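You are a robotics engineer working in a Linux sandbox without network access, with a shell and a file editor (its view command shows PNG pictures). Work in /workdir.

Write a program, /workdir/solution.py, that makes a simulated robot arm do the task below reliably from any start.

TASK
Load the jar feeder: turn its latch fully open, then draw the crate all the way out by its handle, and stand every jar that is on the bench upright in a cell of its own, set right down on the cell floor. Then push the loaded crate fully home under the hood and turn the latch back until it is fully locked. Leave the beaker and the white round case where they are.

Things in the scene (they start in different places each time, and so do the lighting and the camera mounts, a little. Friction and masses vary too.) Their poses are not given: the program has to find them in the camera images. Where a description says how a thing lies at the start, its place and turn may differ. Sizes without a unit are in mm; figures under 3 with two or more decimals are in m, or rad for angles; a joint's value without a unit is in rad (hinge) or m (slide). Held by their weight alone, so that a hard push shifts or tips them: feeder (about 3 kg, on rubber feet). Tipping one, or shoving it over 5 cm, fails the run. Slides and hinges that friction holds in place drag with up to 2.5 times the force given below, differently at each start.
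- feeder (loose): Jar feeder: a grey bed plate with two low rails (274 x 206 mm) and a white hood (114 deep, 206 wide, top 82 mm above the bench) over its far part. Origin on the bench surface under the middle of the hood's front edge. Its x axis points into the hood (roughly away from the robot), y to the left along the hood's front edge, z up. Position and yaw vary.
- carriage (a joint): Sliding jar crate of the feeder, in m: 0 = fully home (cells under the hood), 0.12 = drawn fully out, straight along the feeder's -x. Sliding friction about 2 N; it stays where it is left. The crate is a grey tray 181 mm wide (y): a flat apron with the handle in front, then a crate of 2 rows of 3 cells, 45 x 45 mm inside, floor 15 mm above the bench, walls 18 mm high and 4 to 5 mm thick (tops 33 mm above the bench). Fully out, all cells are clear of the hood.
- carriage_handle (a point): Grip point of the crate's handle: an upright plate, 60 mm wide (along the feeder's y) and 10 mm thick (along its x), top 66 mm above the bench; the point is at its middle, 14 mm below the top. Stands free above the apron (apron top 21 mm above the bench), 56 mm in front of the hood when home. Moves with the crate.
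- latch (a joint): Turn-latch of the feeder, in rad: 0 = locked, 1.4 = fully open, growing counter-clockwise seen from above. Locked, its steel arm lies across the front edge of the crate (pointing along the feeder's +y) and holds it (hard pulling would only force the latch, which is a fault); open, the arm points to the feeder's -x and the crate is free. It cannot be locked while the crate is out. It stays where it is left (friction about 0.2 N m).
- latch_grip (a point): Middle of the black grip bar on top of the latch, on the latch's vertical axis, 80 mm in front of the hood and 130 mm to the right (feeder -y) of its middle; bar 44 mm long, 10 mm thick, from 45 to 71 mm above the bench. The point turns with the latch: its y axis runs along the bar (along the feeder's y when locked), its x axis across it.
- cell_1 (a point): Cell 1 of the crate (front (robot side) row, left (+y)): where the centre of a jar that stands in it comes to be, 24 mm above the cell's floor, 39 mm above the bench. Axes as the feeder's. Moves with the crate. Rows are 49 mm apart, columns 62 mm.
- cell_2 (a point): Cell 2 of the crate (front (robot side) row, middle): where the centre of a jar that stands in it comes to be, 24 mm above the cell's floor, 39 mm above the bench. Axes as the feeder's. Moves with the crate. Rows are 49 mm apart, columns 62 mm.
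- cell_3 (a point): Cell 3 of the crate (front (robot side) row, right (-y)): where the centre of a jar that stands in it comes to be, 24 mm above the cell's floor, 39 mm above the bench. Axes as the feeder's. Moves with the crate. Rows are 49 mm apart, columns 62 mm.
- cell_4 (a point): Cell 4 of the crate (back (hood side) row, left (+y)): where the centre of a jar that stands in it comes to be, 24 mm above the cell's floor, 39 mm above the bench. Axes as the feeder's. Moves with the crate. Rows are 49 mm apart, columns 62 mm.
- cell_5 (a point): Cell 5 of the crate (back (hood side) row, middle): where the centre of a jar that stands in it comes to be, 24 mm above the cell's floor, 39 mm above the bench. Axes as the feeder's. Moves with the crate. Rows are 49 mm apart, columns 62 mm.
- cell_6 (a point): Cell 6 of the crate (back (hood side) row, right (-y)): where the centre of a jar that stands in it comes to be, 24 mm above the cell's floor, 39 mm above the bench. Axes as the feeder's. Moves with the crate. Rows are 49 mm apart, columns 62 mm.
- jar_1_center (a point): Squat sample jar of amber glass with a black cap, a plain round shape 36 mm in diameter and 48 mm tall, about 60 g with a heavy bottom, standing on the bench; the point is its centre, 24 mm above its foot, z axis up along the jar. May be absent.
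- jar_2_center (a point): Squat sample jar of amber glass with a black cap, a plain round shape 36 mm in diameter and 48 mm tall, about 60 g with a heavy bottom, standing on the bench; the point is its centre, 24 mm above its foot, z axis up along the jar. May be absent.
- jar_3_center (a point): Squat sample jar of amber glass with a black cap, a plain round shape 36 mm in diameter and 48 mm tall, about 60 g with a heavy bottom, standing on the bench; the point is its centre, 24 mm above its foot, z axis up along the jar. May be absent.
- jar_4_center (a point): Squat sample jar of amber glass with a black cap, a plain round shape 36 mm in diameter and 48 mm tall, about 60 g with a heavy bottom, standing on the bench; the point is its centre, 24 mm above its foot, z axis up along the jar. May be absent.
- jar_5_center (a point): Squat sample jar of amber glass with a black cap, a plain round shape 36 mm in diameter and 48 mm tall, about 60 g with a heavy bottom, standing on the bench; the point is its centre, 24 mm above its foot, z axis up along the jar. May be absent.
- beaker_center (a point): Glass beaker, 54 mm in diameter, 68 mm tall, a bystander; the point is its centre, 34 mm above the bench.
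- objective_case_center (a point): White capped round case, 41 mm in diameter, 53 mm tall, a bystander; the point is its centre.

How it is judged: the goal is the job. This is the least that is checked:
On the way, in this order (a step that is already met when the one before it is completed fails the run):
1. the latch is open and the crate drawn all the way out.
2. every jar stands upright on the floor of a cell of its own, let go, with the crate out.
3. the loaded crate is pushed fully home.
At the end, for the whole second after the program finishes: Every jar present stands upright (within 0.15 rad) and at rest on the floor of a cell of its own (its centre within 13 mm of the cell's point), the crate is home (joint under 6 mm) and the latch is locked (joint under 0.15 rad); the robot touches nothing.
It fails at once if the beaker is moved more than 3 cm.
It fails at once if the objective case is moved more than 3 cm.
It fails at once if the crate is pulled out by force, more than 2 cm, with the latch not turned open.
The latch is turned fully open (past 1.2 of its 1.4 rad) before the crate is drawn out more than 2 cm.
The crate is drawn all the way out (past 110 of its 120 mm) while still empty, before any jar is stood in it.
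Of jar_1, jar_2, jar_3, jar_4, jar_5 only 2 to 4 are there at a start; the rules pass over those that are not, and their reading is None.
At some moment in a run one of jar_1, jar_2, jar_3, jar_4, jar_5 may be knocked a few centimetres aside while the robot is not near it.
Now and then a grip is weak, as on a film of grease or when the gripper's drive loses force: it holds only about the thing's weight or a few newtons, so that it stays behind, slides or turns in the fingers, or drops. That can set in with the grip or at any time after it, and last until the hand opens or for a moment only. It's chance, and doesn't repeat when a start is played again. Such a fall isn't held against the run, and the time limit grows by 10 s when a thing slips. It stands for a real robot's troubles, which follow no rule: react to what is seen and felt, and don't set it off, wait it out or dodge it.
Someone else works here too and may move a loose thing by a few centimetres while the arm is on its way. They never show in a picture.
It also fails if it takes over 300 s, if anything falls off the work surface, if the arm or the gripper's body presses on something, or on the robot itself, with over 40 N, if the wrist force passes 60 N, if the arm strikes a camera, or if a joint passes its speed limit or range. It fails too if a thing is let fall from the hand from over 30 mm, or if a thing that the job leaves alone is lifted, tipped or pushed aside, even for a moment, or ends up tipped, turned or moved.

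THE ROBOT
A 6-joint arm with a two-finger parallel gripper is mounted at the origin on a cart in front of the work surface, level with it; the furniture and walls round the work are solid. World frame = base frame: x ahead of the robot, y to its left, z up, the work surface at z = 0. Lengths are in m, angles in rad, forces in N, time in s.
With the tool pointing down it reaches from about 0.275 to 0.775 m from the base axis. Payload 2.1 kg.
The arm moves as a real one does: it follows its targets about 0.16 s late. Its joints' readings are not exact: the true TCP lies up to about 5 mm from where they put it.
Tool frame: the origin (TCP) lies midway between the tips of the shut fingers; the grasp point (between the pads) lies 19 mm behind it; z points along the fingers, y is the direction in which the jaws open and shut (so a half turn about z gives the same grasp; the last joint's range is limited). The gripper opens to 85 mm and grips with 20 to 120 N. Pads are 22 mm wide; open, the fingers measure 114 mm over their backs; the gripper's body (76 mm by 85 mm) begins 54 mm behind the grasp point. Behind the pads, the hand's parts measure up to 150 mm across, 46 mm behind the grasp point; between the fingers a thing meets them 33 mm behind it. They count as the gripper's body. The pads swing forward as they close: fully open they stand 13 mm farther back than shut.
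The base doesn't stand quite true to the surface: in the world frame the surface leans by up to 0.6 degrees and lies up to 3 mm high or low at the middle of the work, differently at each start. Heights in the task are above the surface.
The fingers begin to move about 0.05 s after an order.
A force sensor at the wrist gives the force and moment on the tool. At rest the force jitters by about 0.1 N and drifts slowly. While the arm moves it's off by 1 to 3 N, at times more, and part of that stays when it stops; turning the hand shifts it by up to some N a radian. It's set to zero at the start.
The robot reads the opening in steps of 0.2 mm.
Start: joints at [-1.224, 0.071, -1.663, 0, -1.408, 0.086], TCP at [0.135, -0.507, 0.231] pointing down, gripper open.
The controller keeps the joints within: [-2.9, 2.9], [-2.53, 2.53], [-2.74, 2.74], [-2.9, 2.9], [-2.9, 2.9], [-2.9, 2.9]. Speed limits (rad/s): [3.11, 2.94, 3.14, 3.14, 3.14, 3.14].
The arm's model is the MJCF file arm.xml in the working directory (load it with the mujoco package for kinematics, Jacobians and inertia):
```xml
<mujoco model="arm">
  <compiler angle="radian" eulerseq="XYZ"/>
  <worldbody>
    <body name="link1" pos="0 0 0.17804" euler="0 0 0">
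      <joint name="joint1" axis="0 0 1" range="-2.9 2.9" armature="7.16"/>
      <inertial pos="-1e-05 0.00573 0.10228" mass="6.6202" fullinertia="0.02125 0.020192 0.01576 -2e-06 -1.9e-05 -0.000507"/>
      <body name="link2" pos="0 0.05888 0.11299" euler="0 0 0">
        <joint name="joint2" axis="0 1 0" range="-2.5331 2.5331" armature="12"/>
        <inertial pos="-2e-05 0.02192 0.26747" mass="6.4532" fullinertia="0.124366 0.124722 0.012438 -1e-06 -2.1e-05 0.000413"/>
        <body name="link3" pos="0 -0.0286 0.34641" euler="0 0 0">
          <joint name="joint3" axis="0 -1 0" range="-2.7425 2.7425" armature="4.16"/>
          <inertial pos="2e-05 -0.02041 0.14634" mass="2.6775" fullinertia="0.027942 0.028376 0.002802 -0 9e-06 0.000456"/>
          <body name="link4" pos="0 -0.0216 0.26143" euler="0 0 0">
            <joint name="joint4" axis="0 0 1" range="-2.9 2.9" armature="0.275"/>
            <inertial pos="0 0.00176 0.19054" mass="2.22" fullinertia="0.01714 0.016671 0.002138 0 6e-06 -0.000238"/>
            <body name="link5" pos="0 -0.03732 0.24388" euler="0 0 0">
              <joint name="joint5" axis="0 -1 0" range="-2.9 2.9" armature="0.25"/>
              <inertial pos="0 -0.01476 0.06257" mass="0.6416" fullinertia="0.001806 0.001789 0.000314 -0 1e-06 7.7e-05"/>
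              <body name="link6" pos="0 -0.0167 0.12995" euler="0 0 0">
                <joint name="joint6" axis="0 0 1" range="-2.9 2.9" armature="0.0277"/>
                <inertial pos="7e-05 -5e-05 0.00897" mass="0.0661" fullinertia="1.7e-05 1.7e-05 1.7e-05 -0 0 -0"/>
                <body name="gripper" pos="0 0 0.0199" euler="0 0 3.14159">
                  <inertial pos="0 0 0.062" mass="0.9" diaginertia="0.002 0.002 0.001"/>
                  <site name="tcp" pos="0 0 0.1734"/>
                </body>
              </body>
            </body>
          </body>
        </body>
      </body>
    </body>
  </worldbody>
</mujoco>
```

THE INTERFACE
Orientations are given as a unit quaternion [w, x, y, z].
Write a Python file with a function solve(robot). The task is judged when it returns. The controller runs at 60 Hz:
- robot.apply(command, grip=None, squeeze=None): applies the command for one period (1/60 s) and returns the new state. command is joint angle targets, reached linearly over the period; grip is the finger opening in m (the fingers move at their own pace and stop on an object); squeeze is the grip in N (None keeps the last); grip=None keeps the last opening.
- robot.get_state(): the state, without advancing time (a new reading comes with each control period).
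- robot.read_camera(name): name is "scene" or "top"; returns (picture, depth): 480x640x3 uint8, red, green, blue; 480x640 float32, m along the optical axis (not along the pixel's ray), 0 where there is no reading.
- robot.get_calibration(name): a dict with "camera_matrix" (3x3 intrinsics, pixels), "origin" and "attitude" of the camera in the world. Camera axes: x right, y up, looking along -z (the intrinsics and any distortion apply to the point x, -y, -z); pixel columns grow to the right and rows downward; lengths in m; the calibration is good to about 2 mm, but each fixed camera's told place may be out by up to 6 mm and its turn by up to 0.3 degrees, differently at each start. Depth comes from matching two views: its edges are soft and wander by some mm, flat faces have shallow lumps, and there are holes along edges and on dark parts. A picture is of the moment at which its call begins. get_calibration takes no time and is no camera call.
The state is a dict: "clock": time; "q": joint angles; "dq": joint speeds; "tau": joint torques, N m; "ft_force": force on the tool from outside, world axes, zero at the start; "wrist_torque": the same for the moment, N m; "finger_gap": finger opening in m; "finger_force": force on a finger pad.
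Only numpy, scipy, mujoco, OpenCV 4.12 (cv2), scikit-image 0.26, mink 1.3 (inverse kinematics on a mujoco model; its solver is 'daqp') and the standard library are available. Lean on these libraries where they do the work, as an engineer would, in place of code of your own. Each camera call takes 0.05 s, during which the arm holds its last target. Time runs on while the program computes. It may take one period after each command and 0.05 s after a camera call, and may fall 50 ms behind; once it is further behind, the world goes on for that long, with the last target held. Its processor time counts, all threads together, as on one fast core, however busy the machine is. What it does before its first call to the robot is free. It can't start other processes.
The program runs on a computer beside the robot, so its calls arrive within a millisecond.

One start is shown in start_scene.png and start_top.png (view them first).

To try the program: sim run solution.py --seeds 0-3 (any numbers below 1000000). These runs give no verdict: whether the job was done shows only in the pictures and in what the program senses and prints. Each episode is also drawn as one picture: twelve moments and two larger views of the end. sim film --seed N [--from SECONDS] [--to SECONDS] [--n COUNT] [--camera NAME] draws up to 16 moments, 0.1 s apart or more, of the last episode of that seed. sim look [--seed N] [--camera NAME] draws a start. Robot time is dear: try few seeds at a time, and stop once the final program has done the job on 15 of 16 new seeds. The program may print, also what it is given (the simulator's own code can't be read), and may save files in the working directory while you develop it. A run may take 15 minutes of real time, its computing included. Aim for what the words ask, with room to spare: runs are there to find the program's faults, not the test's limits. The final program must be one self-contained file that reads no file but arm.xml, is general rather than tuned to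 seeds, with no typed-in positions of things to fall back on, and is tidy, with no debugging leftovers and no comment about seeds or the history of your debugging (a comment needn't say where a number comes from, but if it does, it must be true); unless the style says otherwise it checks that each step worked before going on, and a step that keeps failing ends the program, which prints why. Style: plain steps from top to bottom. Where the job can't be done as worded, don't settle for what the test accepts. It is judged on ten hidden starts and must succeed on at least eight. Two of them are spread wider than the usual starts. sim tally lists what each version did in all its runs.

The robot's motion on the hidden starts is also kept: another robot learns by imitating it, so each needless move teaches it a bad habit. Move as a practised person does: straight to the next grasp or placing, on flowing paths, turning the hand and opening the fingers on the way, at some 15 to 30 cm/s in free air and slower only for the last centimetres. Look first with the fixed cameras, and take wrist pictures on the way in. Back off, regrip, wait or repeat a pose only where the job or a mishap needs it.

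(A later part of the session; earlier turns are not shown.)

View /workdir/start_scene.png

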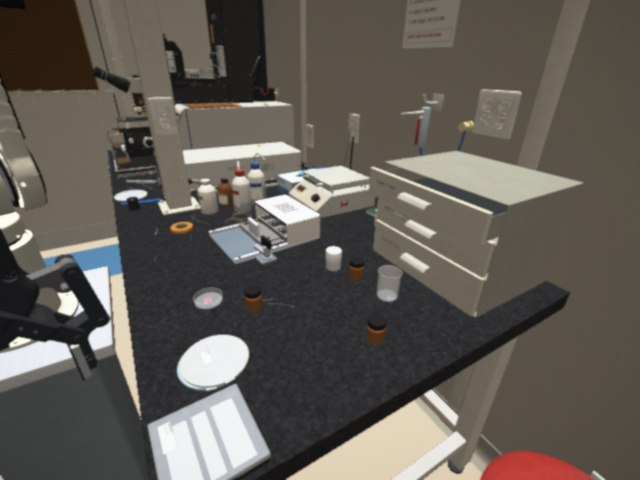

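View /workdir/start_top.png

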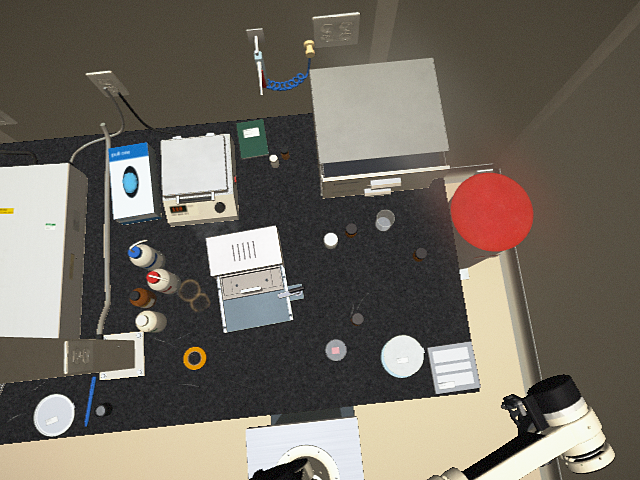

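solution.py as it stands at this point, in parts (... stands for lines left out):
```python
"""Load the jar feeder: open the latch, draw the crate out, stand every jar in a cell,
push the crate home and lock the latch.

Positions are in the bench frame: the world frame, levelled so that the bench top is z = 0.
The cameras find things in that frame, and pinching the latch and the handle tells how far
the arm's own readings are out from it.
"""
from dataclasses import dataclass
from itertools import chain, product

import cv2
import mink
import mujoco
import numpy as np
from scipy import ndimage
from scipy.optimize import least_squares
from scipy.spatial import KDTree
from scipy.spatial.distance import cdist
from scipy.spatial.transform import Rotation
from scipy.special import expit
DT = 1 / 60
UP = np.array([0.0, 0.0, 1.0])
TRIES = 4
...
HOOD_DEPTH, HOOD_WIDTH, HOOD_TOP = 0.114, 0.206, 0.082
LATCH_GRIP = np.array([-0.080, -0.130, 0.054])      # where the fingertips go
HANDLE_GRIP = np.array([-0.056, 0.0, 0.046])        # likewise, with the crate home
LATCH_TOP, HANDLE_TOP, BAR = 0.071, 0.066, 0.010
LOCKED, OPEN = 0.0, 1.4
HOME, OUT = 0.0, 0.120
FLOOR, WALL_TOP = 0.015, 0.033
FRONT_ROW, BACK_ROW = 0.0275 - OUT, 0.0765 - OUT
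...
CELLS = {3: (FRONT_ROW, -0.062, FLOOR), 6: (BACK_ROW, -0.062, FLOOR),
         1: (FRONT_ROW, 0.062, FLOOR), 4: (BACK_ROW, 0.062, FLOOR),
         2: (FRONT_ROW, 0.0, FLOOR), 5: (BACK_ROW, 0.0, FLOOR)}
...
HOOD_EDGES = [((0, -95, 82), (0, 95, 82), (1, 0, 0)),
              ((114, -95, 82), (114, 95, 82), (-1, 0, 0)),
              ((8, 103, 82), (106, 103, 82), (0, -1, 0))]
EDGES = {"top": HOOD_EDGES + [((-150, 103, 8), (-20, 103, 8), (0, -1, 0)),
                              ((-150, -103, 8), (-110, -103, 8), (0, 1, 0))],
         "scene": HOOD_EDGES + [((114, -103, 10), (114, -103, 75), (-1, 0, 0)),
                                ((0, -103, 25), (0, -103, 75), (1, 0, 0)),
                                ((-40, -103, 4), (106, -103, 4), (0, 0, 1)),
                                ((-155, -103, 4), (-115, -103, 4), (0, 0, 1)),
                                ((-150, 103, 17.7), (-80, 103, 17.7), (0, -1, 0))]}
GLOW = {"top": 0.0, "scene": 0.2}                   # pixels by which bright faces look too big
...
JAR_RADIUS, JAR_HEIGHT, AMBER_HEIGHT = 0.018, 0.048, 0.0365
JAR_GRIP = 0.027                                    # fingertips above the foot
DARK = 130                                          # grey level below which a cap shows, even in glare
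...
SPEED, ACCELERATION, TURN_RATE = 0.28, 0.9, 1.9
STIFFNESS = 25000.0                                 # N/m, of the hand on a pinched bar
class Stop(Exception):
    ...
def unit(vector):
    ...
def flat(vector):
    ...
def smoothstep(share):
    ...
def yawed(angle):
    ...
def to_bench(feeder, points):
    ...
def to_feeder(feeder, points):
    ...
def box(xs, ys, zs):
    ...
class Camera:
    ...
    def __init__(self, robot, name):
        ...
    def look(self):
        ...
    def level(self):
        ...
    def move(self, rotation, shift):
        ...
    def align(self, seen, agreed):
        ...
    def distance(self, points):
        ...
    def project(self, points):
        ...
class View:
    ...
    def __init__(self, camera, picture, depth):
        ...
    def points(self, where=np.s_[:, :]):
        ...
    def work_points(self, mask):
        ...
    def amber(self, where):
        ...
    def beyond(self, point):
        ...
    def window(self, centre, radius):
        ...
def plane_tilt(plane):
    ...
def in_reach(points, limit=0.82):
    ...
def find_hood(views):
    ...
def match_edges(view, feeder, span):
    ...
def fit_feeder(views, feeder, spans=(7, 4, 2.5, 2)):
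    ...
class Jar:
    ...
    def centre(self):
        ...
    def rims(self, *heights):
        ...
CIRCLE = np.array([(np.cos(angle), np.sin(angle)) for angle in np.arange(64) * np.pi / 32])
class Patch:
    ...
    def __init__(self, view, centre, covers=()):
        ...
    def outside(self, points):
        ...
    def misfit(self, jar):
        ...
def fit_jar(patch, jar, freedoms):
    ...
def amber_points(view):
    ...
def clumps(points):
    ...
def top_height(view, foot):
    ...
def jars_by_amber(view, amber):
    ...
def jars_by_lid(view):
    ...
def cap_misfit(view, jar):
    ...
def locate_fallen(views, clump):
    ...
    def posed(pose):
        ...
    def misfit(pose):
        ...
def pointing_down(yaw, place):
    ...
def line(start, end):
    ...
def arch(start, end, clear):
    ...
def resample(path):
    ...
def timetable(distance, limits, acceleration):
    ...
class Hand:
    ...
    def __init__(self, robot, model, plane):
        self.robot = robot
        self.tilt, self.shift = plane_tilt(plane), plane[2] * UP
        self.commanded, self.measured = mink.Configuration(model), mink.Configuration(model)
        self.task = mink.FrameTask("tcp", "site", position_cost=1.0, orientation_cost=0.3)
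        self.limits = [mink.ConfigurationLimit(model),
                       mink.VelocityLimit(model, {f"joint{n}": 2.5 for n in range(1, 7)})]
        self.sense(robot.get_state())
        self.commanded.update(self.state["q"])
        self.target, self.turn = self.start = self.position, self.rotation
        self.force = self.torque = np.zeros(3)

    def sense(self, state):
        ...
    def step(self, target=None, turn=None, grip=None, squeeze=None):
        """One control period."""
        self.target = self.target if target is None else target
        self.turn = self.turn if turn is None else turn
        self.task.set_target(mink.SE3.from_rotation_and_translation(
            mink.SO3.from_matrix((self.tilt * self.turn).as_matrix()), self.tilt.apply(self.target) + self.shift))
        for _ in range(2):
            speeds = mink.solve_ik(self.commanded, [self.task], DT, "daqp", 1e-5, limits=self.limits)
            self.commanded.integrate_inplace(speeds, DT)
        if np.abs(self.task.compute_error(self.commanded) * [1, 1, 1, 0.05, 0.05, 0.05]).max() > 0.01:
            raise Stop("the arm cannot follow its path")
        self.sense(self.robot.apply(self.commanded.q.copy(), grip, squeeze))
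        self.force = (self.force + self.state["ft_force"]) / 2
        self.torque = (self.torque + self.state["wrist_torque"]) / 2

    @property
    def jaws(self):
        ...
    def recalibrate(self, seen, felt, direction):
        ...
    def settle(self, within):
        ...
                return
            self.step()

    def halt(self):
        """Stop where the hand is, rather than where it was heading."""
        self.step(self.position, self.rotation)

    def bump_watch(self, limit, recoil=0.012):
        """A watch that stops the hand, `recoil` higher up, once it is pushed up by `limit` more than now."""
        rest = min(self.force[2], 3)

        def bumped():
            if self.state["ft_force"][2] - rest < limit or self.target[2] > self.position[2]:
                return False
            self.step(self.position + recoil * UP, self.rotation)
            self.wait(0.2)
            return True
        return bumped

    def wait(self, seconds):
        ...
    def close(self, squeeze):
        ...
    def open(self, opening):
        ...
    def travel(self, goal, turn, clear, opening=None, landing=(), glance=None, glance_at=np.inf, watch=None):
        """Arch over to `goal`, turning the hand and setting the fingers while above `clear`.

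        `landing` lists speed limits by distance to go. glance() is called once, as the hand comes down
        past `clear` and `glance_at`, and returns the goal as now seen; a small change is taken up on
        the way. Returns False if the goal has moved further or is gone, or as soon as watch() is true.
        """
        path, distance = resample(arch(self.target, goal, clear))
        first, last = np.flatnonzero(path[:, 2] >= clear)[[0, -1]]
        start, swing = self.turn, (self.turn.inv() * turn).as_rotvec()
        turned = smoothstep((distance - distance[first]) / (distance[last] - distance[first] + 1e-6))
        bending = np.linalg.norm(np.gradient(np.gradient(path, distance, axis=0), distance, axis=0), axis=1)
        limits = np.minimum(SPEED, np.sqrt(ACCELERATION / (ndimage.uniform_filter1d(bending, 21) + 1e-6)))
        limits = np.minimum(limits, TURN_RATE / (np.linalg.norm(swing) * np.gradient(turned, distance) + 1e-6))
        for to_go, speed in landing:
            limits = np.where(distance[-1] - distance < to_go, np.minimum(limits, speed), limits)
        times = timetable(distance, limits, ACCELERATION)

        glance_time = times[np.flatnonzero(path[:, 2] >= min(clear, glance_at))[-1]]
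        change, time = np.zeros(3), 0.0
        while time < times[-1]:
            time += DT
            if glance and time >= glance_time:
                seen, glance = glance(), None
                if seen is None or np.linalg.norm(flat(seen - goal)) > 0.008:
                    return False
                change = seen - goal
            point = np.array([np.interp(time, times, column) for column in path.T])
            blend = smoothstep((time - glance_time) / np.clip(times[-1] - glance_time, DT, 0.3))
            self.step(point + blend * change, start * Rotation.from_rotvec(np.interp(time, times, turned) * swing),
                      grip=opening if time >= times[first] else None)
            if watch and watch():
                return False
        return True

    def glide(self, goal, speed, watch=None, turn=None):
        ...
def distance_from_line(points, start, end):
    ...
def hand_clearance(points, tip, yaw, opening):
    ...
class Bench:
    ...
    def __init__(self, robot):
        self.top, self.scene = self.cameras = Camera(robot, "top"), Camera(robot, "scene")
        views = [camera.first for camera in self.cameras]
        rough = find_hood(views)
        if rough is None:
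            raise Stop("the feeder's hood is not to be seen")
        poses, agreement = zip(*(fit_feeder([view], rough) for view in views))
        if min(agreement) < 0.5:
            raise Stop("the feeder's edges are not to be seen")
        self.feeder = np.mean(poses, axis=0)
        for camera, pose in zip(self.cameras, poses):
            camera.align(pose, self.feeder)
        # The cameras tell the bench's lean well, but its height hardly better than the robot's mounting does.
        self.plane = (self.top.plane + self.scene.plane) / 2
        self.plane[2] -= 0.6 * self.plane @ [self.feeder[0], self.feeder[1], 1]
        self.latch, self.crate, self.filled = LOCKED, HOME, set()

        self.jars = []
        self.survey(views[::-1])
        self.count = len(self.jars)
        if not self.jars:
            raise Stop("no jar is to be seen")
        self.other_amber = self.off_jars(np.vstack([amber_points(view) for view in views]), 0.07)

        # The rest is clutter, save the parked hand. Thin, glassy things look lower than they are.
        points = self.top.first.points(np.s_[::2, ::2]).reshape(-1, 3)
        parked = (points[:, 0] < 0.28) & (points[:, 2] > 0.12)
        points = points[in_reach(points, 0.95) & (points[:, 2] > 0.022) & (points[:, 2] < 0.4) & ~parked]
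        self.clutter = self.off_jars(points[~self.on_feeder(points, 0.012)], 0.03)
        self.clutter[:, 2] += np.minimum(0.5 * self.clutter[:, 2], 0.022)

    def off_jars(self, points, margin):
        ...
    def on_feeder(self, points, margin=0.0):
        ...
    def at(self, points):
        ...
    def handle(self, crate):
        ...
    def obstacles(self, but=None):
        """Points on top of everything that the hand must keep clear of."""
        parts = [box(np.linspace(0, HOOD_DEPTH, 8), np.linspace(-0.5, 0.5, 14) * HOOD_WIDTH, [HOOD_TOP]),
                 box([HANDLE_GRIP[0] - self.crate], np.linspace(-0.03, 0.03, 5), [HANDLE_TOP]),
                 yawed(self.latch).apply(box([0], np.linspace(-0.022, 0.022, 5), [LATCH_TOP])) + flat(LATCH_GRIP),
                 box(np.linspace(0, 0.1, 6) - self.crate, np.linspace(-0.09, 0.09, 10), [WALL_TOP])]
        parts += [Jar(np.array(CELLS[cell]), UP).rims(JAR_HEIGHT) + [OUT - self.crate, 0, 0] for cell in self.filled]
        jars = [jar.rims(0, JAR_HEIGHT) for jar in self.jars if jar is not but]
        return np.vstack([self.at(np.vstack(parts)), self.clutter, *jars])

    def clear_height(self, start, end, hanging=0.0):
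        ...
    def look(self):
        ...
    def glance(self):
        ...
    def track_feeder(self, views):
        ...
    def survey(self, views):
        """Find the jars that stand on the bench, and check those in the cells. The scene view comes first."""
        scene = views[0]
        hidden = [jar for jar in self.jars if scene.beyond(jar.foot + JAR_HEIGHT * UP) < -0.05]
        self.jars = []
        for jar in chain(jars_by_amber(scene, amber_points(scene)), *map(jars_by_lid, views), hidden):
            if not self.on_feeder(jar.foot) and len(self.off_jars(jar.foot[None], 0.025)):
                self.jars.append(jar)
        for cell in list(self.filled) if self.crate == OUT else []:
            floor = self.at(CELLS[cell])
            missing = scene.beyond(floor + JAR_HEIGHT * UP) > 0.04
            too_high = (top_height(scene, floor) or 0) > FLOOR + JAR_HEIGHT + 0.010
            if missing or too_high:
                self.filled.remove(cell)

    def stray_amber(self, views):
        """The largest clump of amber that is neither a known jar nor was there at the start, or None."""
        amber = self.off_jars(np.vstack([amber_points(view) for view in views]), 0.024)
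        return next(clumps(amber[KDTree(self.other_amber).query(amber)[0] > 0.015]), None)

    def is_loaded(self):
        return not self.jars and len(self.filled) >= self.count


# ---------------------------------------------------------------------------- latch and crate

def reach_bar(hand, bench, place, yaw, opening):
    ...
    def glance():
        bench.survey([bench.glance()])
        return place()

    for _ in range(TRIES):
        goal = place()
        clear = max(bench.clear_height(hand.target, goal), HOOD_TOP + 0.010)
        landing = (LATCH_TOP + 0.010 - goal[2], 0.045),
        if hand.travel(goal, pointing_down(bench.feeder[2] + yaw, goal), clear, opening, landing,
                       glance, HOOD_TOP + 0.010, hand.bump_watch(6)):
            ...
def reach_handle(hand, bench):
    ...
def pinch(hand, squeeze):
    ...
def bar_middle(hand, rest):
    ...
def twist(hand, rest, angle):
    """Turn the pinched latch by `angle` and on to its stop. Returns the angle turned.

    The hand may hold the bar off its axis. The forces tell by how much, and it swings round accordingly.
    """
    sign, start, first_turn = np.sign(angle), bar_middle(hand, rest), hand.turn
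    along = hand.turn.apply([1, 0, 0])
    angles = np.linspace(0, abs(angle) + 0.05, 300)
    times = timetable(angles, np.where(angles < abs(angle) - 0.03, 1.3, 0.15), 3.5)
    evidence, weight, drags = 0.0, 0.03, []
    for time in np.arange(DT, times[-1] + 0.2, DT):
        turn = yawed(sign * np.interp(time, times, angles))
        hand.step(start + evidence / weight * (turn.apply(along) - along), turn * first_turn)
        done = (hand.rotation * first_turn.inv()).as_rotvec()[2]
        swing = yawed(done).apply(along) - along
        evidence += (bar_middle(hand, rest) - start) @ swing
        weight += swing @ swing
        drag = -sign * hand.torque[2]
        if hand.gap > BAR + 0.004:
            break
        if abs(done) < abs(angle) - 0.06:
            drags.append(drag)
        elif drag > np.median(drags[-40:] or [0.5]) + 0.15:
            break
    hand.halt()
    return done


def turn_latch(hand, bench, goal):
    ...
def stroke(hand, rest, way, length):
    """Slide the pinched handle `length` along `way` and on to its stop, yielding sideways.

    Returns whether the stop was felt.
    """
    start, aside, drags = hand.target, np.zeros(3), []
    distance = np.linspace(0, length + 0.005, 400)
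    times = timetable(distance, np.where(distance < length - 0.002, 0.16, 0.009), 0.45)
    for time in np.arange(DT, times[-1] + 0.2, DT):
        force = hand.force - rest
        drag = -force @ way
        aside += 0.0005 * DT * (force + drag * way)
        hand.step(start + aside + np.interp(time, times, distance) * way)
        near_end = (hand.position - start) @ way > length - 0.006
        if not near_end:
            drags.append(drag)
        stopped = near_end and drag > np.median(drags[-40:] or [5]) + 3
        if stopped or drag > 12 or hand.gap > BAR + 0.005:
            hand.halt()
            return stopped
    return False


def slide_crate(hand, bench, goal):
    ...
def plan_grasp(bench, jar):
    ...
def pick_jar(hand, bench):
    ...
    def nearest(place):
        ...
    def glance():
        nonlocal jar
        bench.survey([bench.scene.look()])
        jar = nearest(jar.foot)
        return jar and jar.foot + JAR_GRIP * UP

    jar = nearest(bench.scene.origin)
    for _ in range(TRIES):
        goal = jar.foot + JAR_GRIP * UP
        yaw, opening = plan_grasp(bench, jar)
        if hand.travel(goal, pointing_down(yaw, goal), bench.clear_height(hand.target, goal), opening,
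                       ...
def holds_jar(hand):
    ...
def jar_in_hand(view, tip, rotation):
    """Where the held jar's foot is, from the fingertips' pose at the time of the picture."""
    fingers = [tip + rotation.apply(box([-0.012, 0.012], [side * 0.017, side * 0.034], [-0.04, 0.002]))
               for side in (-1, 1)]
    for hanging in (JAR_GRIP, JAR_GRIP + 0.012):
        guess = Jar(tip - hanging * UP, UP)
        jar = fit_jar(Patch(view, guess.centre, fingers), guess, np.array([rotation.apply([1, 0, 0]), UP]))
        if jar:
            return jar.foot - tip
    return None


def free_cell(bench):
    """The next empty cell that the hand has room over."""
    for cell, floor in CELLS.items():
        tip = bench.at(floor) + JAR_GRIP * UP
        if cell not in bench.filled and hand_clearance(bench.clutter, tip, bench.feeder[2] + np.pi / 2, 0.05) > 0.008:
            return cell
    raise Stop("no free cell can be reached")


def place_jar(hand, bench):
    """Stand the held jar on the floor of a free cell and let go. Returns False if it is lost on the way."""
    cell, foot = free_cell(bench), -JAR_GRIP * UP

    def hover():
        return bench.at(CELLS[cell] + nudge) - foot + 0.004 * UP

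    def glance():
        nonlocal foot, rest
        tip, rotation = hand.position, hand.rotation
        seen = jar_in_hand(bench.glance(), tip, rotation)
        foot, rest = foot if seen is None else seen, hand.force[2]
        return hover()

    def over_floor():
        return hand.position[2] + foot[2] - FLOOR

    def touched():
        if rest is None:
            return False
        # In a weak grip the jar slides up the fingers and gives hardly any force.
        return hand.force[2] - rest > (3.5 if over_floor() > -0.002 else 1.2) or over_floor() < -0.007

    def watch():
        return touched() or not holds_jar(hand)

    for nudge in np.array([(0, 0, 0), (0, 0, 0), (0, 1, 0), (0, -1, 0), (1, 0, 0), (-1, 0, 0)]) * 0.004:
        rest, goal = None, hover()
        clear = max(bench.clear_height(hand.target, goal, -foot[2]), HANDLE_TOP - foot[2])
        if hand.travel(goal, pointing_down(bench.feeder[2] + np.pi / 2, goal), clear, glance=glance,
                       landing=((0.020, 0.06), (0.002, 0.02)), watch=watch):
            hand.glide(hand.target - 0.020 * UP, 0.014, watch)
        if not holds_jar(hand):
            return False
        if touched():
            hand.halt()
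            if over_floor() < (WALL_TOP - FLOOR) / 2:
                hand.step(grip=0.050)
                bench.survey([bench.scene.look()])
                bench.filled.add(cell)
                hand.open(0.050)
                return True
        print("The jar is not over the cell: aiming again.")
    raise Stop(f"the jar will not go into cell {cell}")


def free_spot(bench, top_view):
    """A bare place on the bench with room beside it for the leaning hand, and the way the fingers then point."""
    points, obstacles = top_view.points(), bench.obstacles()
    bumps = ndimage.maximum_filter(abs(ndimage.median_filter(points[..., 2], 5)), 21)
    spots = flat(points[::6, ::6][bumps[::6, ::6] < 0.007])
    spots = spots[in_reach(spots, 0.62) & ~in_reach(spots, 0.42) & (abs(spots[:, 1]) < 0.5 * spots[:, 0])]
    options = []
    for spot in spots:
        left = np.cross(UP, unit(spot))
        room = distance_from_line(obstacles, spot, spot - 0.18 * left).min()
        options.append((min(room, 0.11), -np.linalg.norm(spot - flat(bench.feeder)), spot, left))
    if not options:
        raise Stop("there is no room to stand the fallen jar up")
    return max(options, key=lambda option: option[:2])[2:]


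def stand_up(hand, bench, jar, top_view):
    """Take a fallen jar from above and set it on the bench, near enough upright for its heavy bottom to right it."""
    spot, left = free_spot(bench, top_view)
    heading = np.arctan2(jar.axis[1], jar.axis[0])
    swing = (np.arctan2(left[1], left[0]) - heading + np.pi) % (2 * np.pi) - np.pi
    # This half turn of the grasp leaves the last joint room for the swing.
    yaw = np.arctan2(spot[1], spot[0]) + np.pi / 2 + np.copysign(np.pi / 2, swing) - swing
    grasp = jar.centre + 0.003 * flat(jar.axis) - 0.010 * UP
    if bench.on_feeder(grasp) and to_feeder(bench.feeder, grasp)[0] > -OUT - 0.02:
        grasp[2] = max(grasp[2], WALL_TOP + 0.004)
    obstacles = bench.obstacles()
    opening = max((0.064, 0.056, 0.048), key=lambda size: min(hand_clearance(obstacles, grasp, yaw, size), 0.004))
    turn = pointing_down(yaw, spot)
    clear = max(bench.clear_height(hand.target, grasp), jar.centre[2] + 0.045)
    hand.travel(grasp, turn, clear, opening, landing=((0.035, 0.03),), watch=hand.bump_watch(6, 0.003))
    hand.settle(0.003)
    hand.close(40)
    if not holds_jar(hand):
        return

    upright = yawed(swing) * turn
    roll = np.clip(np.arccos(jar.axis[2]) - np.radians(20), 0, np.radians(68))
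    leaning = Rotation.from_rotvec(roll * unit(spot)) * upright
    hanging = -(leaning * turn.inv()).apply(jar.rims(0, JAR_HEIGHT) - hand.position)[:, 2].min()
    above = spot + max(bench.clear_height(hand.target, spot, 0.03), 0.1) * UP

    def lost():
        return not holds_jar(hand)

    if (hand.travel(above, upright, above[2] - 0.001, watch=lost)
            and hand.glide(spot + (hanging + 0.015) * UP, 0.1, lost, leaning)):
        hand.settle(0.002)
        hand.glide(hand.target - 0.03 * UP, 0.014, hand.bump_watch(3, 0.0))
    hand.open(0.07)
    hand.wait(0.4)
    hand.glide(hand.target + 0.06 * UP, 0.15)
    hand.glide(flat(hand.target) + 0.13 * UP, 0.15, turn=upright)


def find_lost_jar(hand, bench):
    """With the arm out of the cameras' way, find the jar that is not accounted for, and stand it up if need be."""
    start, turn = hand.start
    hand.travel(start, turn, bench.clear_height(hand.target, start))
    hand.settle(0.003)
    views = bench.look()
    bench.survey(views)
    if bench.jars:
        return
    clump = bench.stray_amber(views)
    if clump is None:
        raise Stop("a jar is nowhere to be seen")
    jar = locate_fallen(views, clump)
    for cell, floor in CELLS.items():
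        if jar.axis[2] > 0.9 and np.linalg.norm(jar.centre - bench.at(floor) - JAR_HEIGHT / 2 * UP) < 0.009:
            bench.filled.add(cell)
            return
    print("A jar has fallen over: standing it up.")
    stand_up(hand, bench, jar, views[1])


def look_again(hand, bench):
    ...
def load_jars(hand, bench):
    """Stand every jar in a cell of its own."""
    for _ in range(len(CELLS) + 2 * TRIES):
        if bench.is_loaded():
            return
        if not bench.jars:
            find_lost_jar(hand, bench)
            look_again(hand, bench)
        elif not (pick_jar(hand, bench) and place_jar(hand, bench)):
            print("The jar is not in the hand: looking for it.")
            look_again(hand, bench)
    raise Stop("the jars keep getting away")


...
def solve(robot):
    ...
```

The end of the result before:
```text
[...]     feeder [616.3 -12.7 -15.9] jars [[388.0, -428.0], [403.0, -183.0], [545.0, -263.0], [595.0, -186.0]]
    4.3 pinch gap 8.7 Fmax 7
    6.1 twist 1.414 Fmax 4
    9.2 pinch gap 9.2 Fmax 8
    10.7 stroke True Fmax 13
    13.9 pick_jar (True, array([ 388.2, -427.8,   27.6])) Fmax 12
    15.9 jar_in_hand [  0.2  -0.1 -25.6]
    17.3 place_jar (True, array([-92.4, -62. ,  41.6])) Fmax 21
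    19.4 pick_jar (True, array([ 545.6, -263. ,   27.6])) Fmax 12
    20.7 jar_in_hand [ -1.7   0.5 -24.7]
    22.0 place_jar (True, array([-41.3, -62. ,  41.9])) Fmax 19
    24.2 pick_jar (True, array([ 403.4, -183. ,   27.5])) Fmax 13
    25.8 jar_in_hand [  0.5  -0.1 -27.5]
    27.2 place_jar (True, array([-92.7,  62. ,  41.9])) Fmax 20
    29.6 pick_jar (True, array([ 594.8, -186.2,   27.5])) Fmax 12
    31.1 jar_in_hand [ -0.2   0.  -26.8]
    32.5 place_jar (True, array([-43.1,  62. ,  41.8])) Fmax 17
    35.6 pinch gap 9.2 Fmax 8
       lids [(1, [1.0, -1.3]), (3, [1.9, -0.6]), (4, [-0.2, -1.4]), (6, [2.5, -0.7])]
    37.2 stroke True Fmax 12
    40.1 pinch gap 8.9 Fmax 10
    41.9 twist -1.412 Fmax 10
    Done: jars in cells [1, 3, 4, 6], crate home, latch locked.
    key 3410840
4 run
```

```bash
cd /workdir; python - <<'E'
exec(open('ed.py').read())
rep("from dataclasses","from collections import deque\nfrom dataclasses")
rep('''        self.force = self.torque = np.zeros(3)
''','''        self.force = self.torque = np.zeros(3)
        self.upward_forces = deque([0.0], maxlen=20)
''')
rep('''        self.torque = (self.torque + self.state["wrist_torque"]) / 2
''','''        self.torque = (self.torque + self.state["wrist_torque"]) / 2
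        self.upward_forces.append(self.state["ft_force"][2])
''')
between("    def bump_watch(","    def wait(",'''    def landed(self, limit=3.0):
        """Whether the hand, on its way down, has just been pushed up by more than `limit`."""
        descending = self.position[2] - self.target[2] > 0.0015
        return descending and self.upward_forces[-1] - np.median(self.upward_forces) > limit

    def bumped(self):
        """Whether the hand has come down on something, in which case it recoils."""
        if not self.landed(6.0):
            return False
        self.step(self.position + 0.012 * UP, self.rotation)
        self.wait(0.2)
        return True

''')
rep("hand.bump_watch(6))","hand.bumped)")
rep("landing=((0.035, 0.03),), watch=hand.bump_watch(6, 0.003))","landing=((0.035, 0.02),), watch=hand.landed)\n    hand.halt()")
rep("    hand.halt()\n    hand.settle(0.003)\n    hand.close(40)","    hand.halt()\n    hand.close(40)")
rep("0.014, hand.bump_watch(3, 0.0))","0.014, hand.landed)\n        hand.halt()")
between("def place_jar(","def free_spot(",'''def place_jar(hand, bench):
    """Stand the held jar on the floor of a free cell and let go. Returns False if it is lost on the way."""
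    cell, foot = free_cell(bench), -JAR_GRIP * UP

    def hover():
        return bench.at(CELLS[cell] + nudge) - foot + 0.004 * UP

    def glance():
        nonlocal foot
        tip, rotation = hand.position, hand.rotation
        seen = jar_in_hand(bench.glance(), tip, rotation)
        foot = foot if seen is None else seen
        return hover()

    def over_floor():
        return hand.position[2] + foot[2] - FLOOR

    def down():
        # In a weak grip the jar slides up the fingers and gives hardly any force.
        return hand.landed() or (arrived and over_floor() < -0.005)

    def watch():
        return down() or not holds_jar(hand)

    for nudge in np.array([(0, 0, 0), (0, 0, 0), (0, 1, 0), (0, -1, 0), (1, 0, 0), (-1, 0, 0)]) * 0.004:
        goal, arrived = hover(), False
        clear = max(bench.clear_height(hand.target, goal, -foot[2]), LATCH_TOP - foot[2])
        arrived = hand.travel(goal, pointing_down(bench.feeder[2] + np.pi / 2, goal), clear, None,
                              ((0.020, 0.06), (0.002, 0.02)), glance, LATCH_TOP - foot[2], watch)
        if arrived:
            hand.glide(hand.target - 0.020 * UP, 0.014, watch)
        if not holds_jar(hand):
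            return False
        if down():
            hand.halt()
            if over_floor() < (WALL_TOP - FLOOR) / 2:
                hand.step(grip=0.050)
                bench.survey([bench.scene.look()])
                bench.fill(cell)
                hand.open(0.050)
                return True
        print("The jar is not over the cell: aiming again.")
    raise Stop(f"the jar will not go into cell {cell}")


''')
rep("for hanging in (JAR_GRIP, JAR_GRIP + 0.012):","for hanging in JAR_GRIP + np.array([0, 0.009, 0.018]):")
rep("self.latch, self.crate, self.filled = LOCKED, HOME, set()","self.latch, self.crate = LOCKED, HOME\n        self.filled, self.used = set(), set()")
rep("if cell not in bench.filled and hand_clear","if cell not in bench.used and hand_clear")
rep("            bench.filled.add(cell)\n            return\n","            bench.fill(cell)\n            return\n")
between("            missing = scene.beyond","                self.filled.remove",'''            beyond = scene.beyond(floor + JAR_HEIGHT * UP)
            too_high = beyond > -0.04 and (top_height(scene, floor) or 0) > FLOOR + JAR_HEIGHT + 0.010
            if beyond > 0.04 or too_high:
''')
rep('''    def is_loaded(self):
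        return not self.jars and len(self.filled) >= self.count''','''    def fill(self, cell):
        self.filled.add(cell)
        self.used.add(cell)

    def jar_is_lost(self):
        return len(self.jars) + len(self.filled) < self.count

    def is_loaded(self):
        return not self.jars and not self.jar_is_lost()''')
rep("    if bench.jars:\n        return\n    clump","    if not bench.jar_is_lost():\n        return\n    clump")
rep("        if not bench.jars:\n            find_lost_jar","        if bench.jar_is_lost():\n            find_lost_jar")
rep('''        parts = [box(np.linspace(0, HOOD_DEPTH''','''        latch = np.vstack([box([0], np.linspace(-0.022, 0.022, 5), [LATCH_TOP]),
                           box([0], np.linspace(0.03, 0.06, 4), [WALL_TOP])])
        parts = [box(np.linspace(0, HOOD_DEPTH''')
rep("yawed(self.latch).apply(box([0], np.linspace(-0.022, 0.022, 5), [LATCH_TOP]))","yawed(self.latch).apply(latch)")
rep("times[-1] - glance_time, DT, 0.3))","times[-1] - glance_time, DT, 0.25))")
save()
E
sed -n 1,620p solution.py
```

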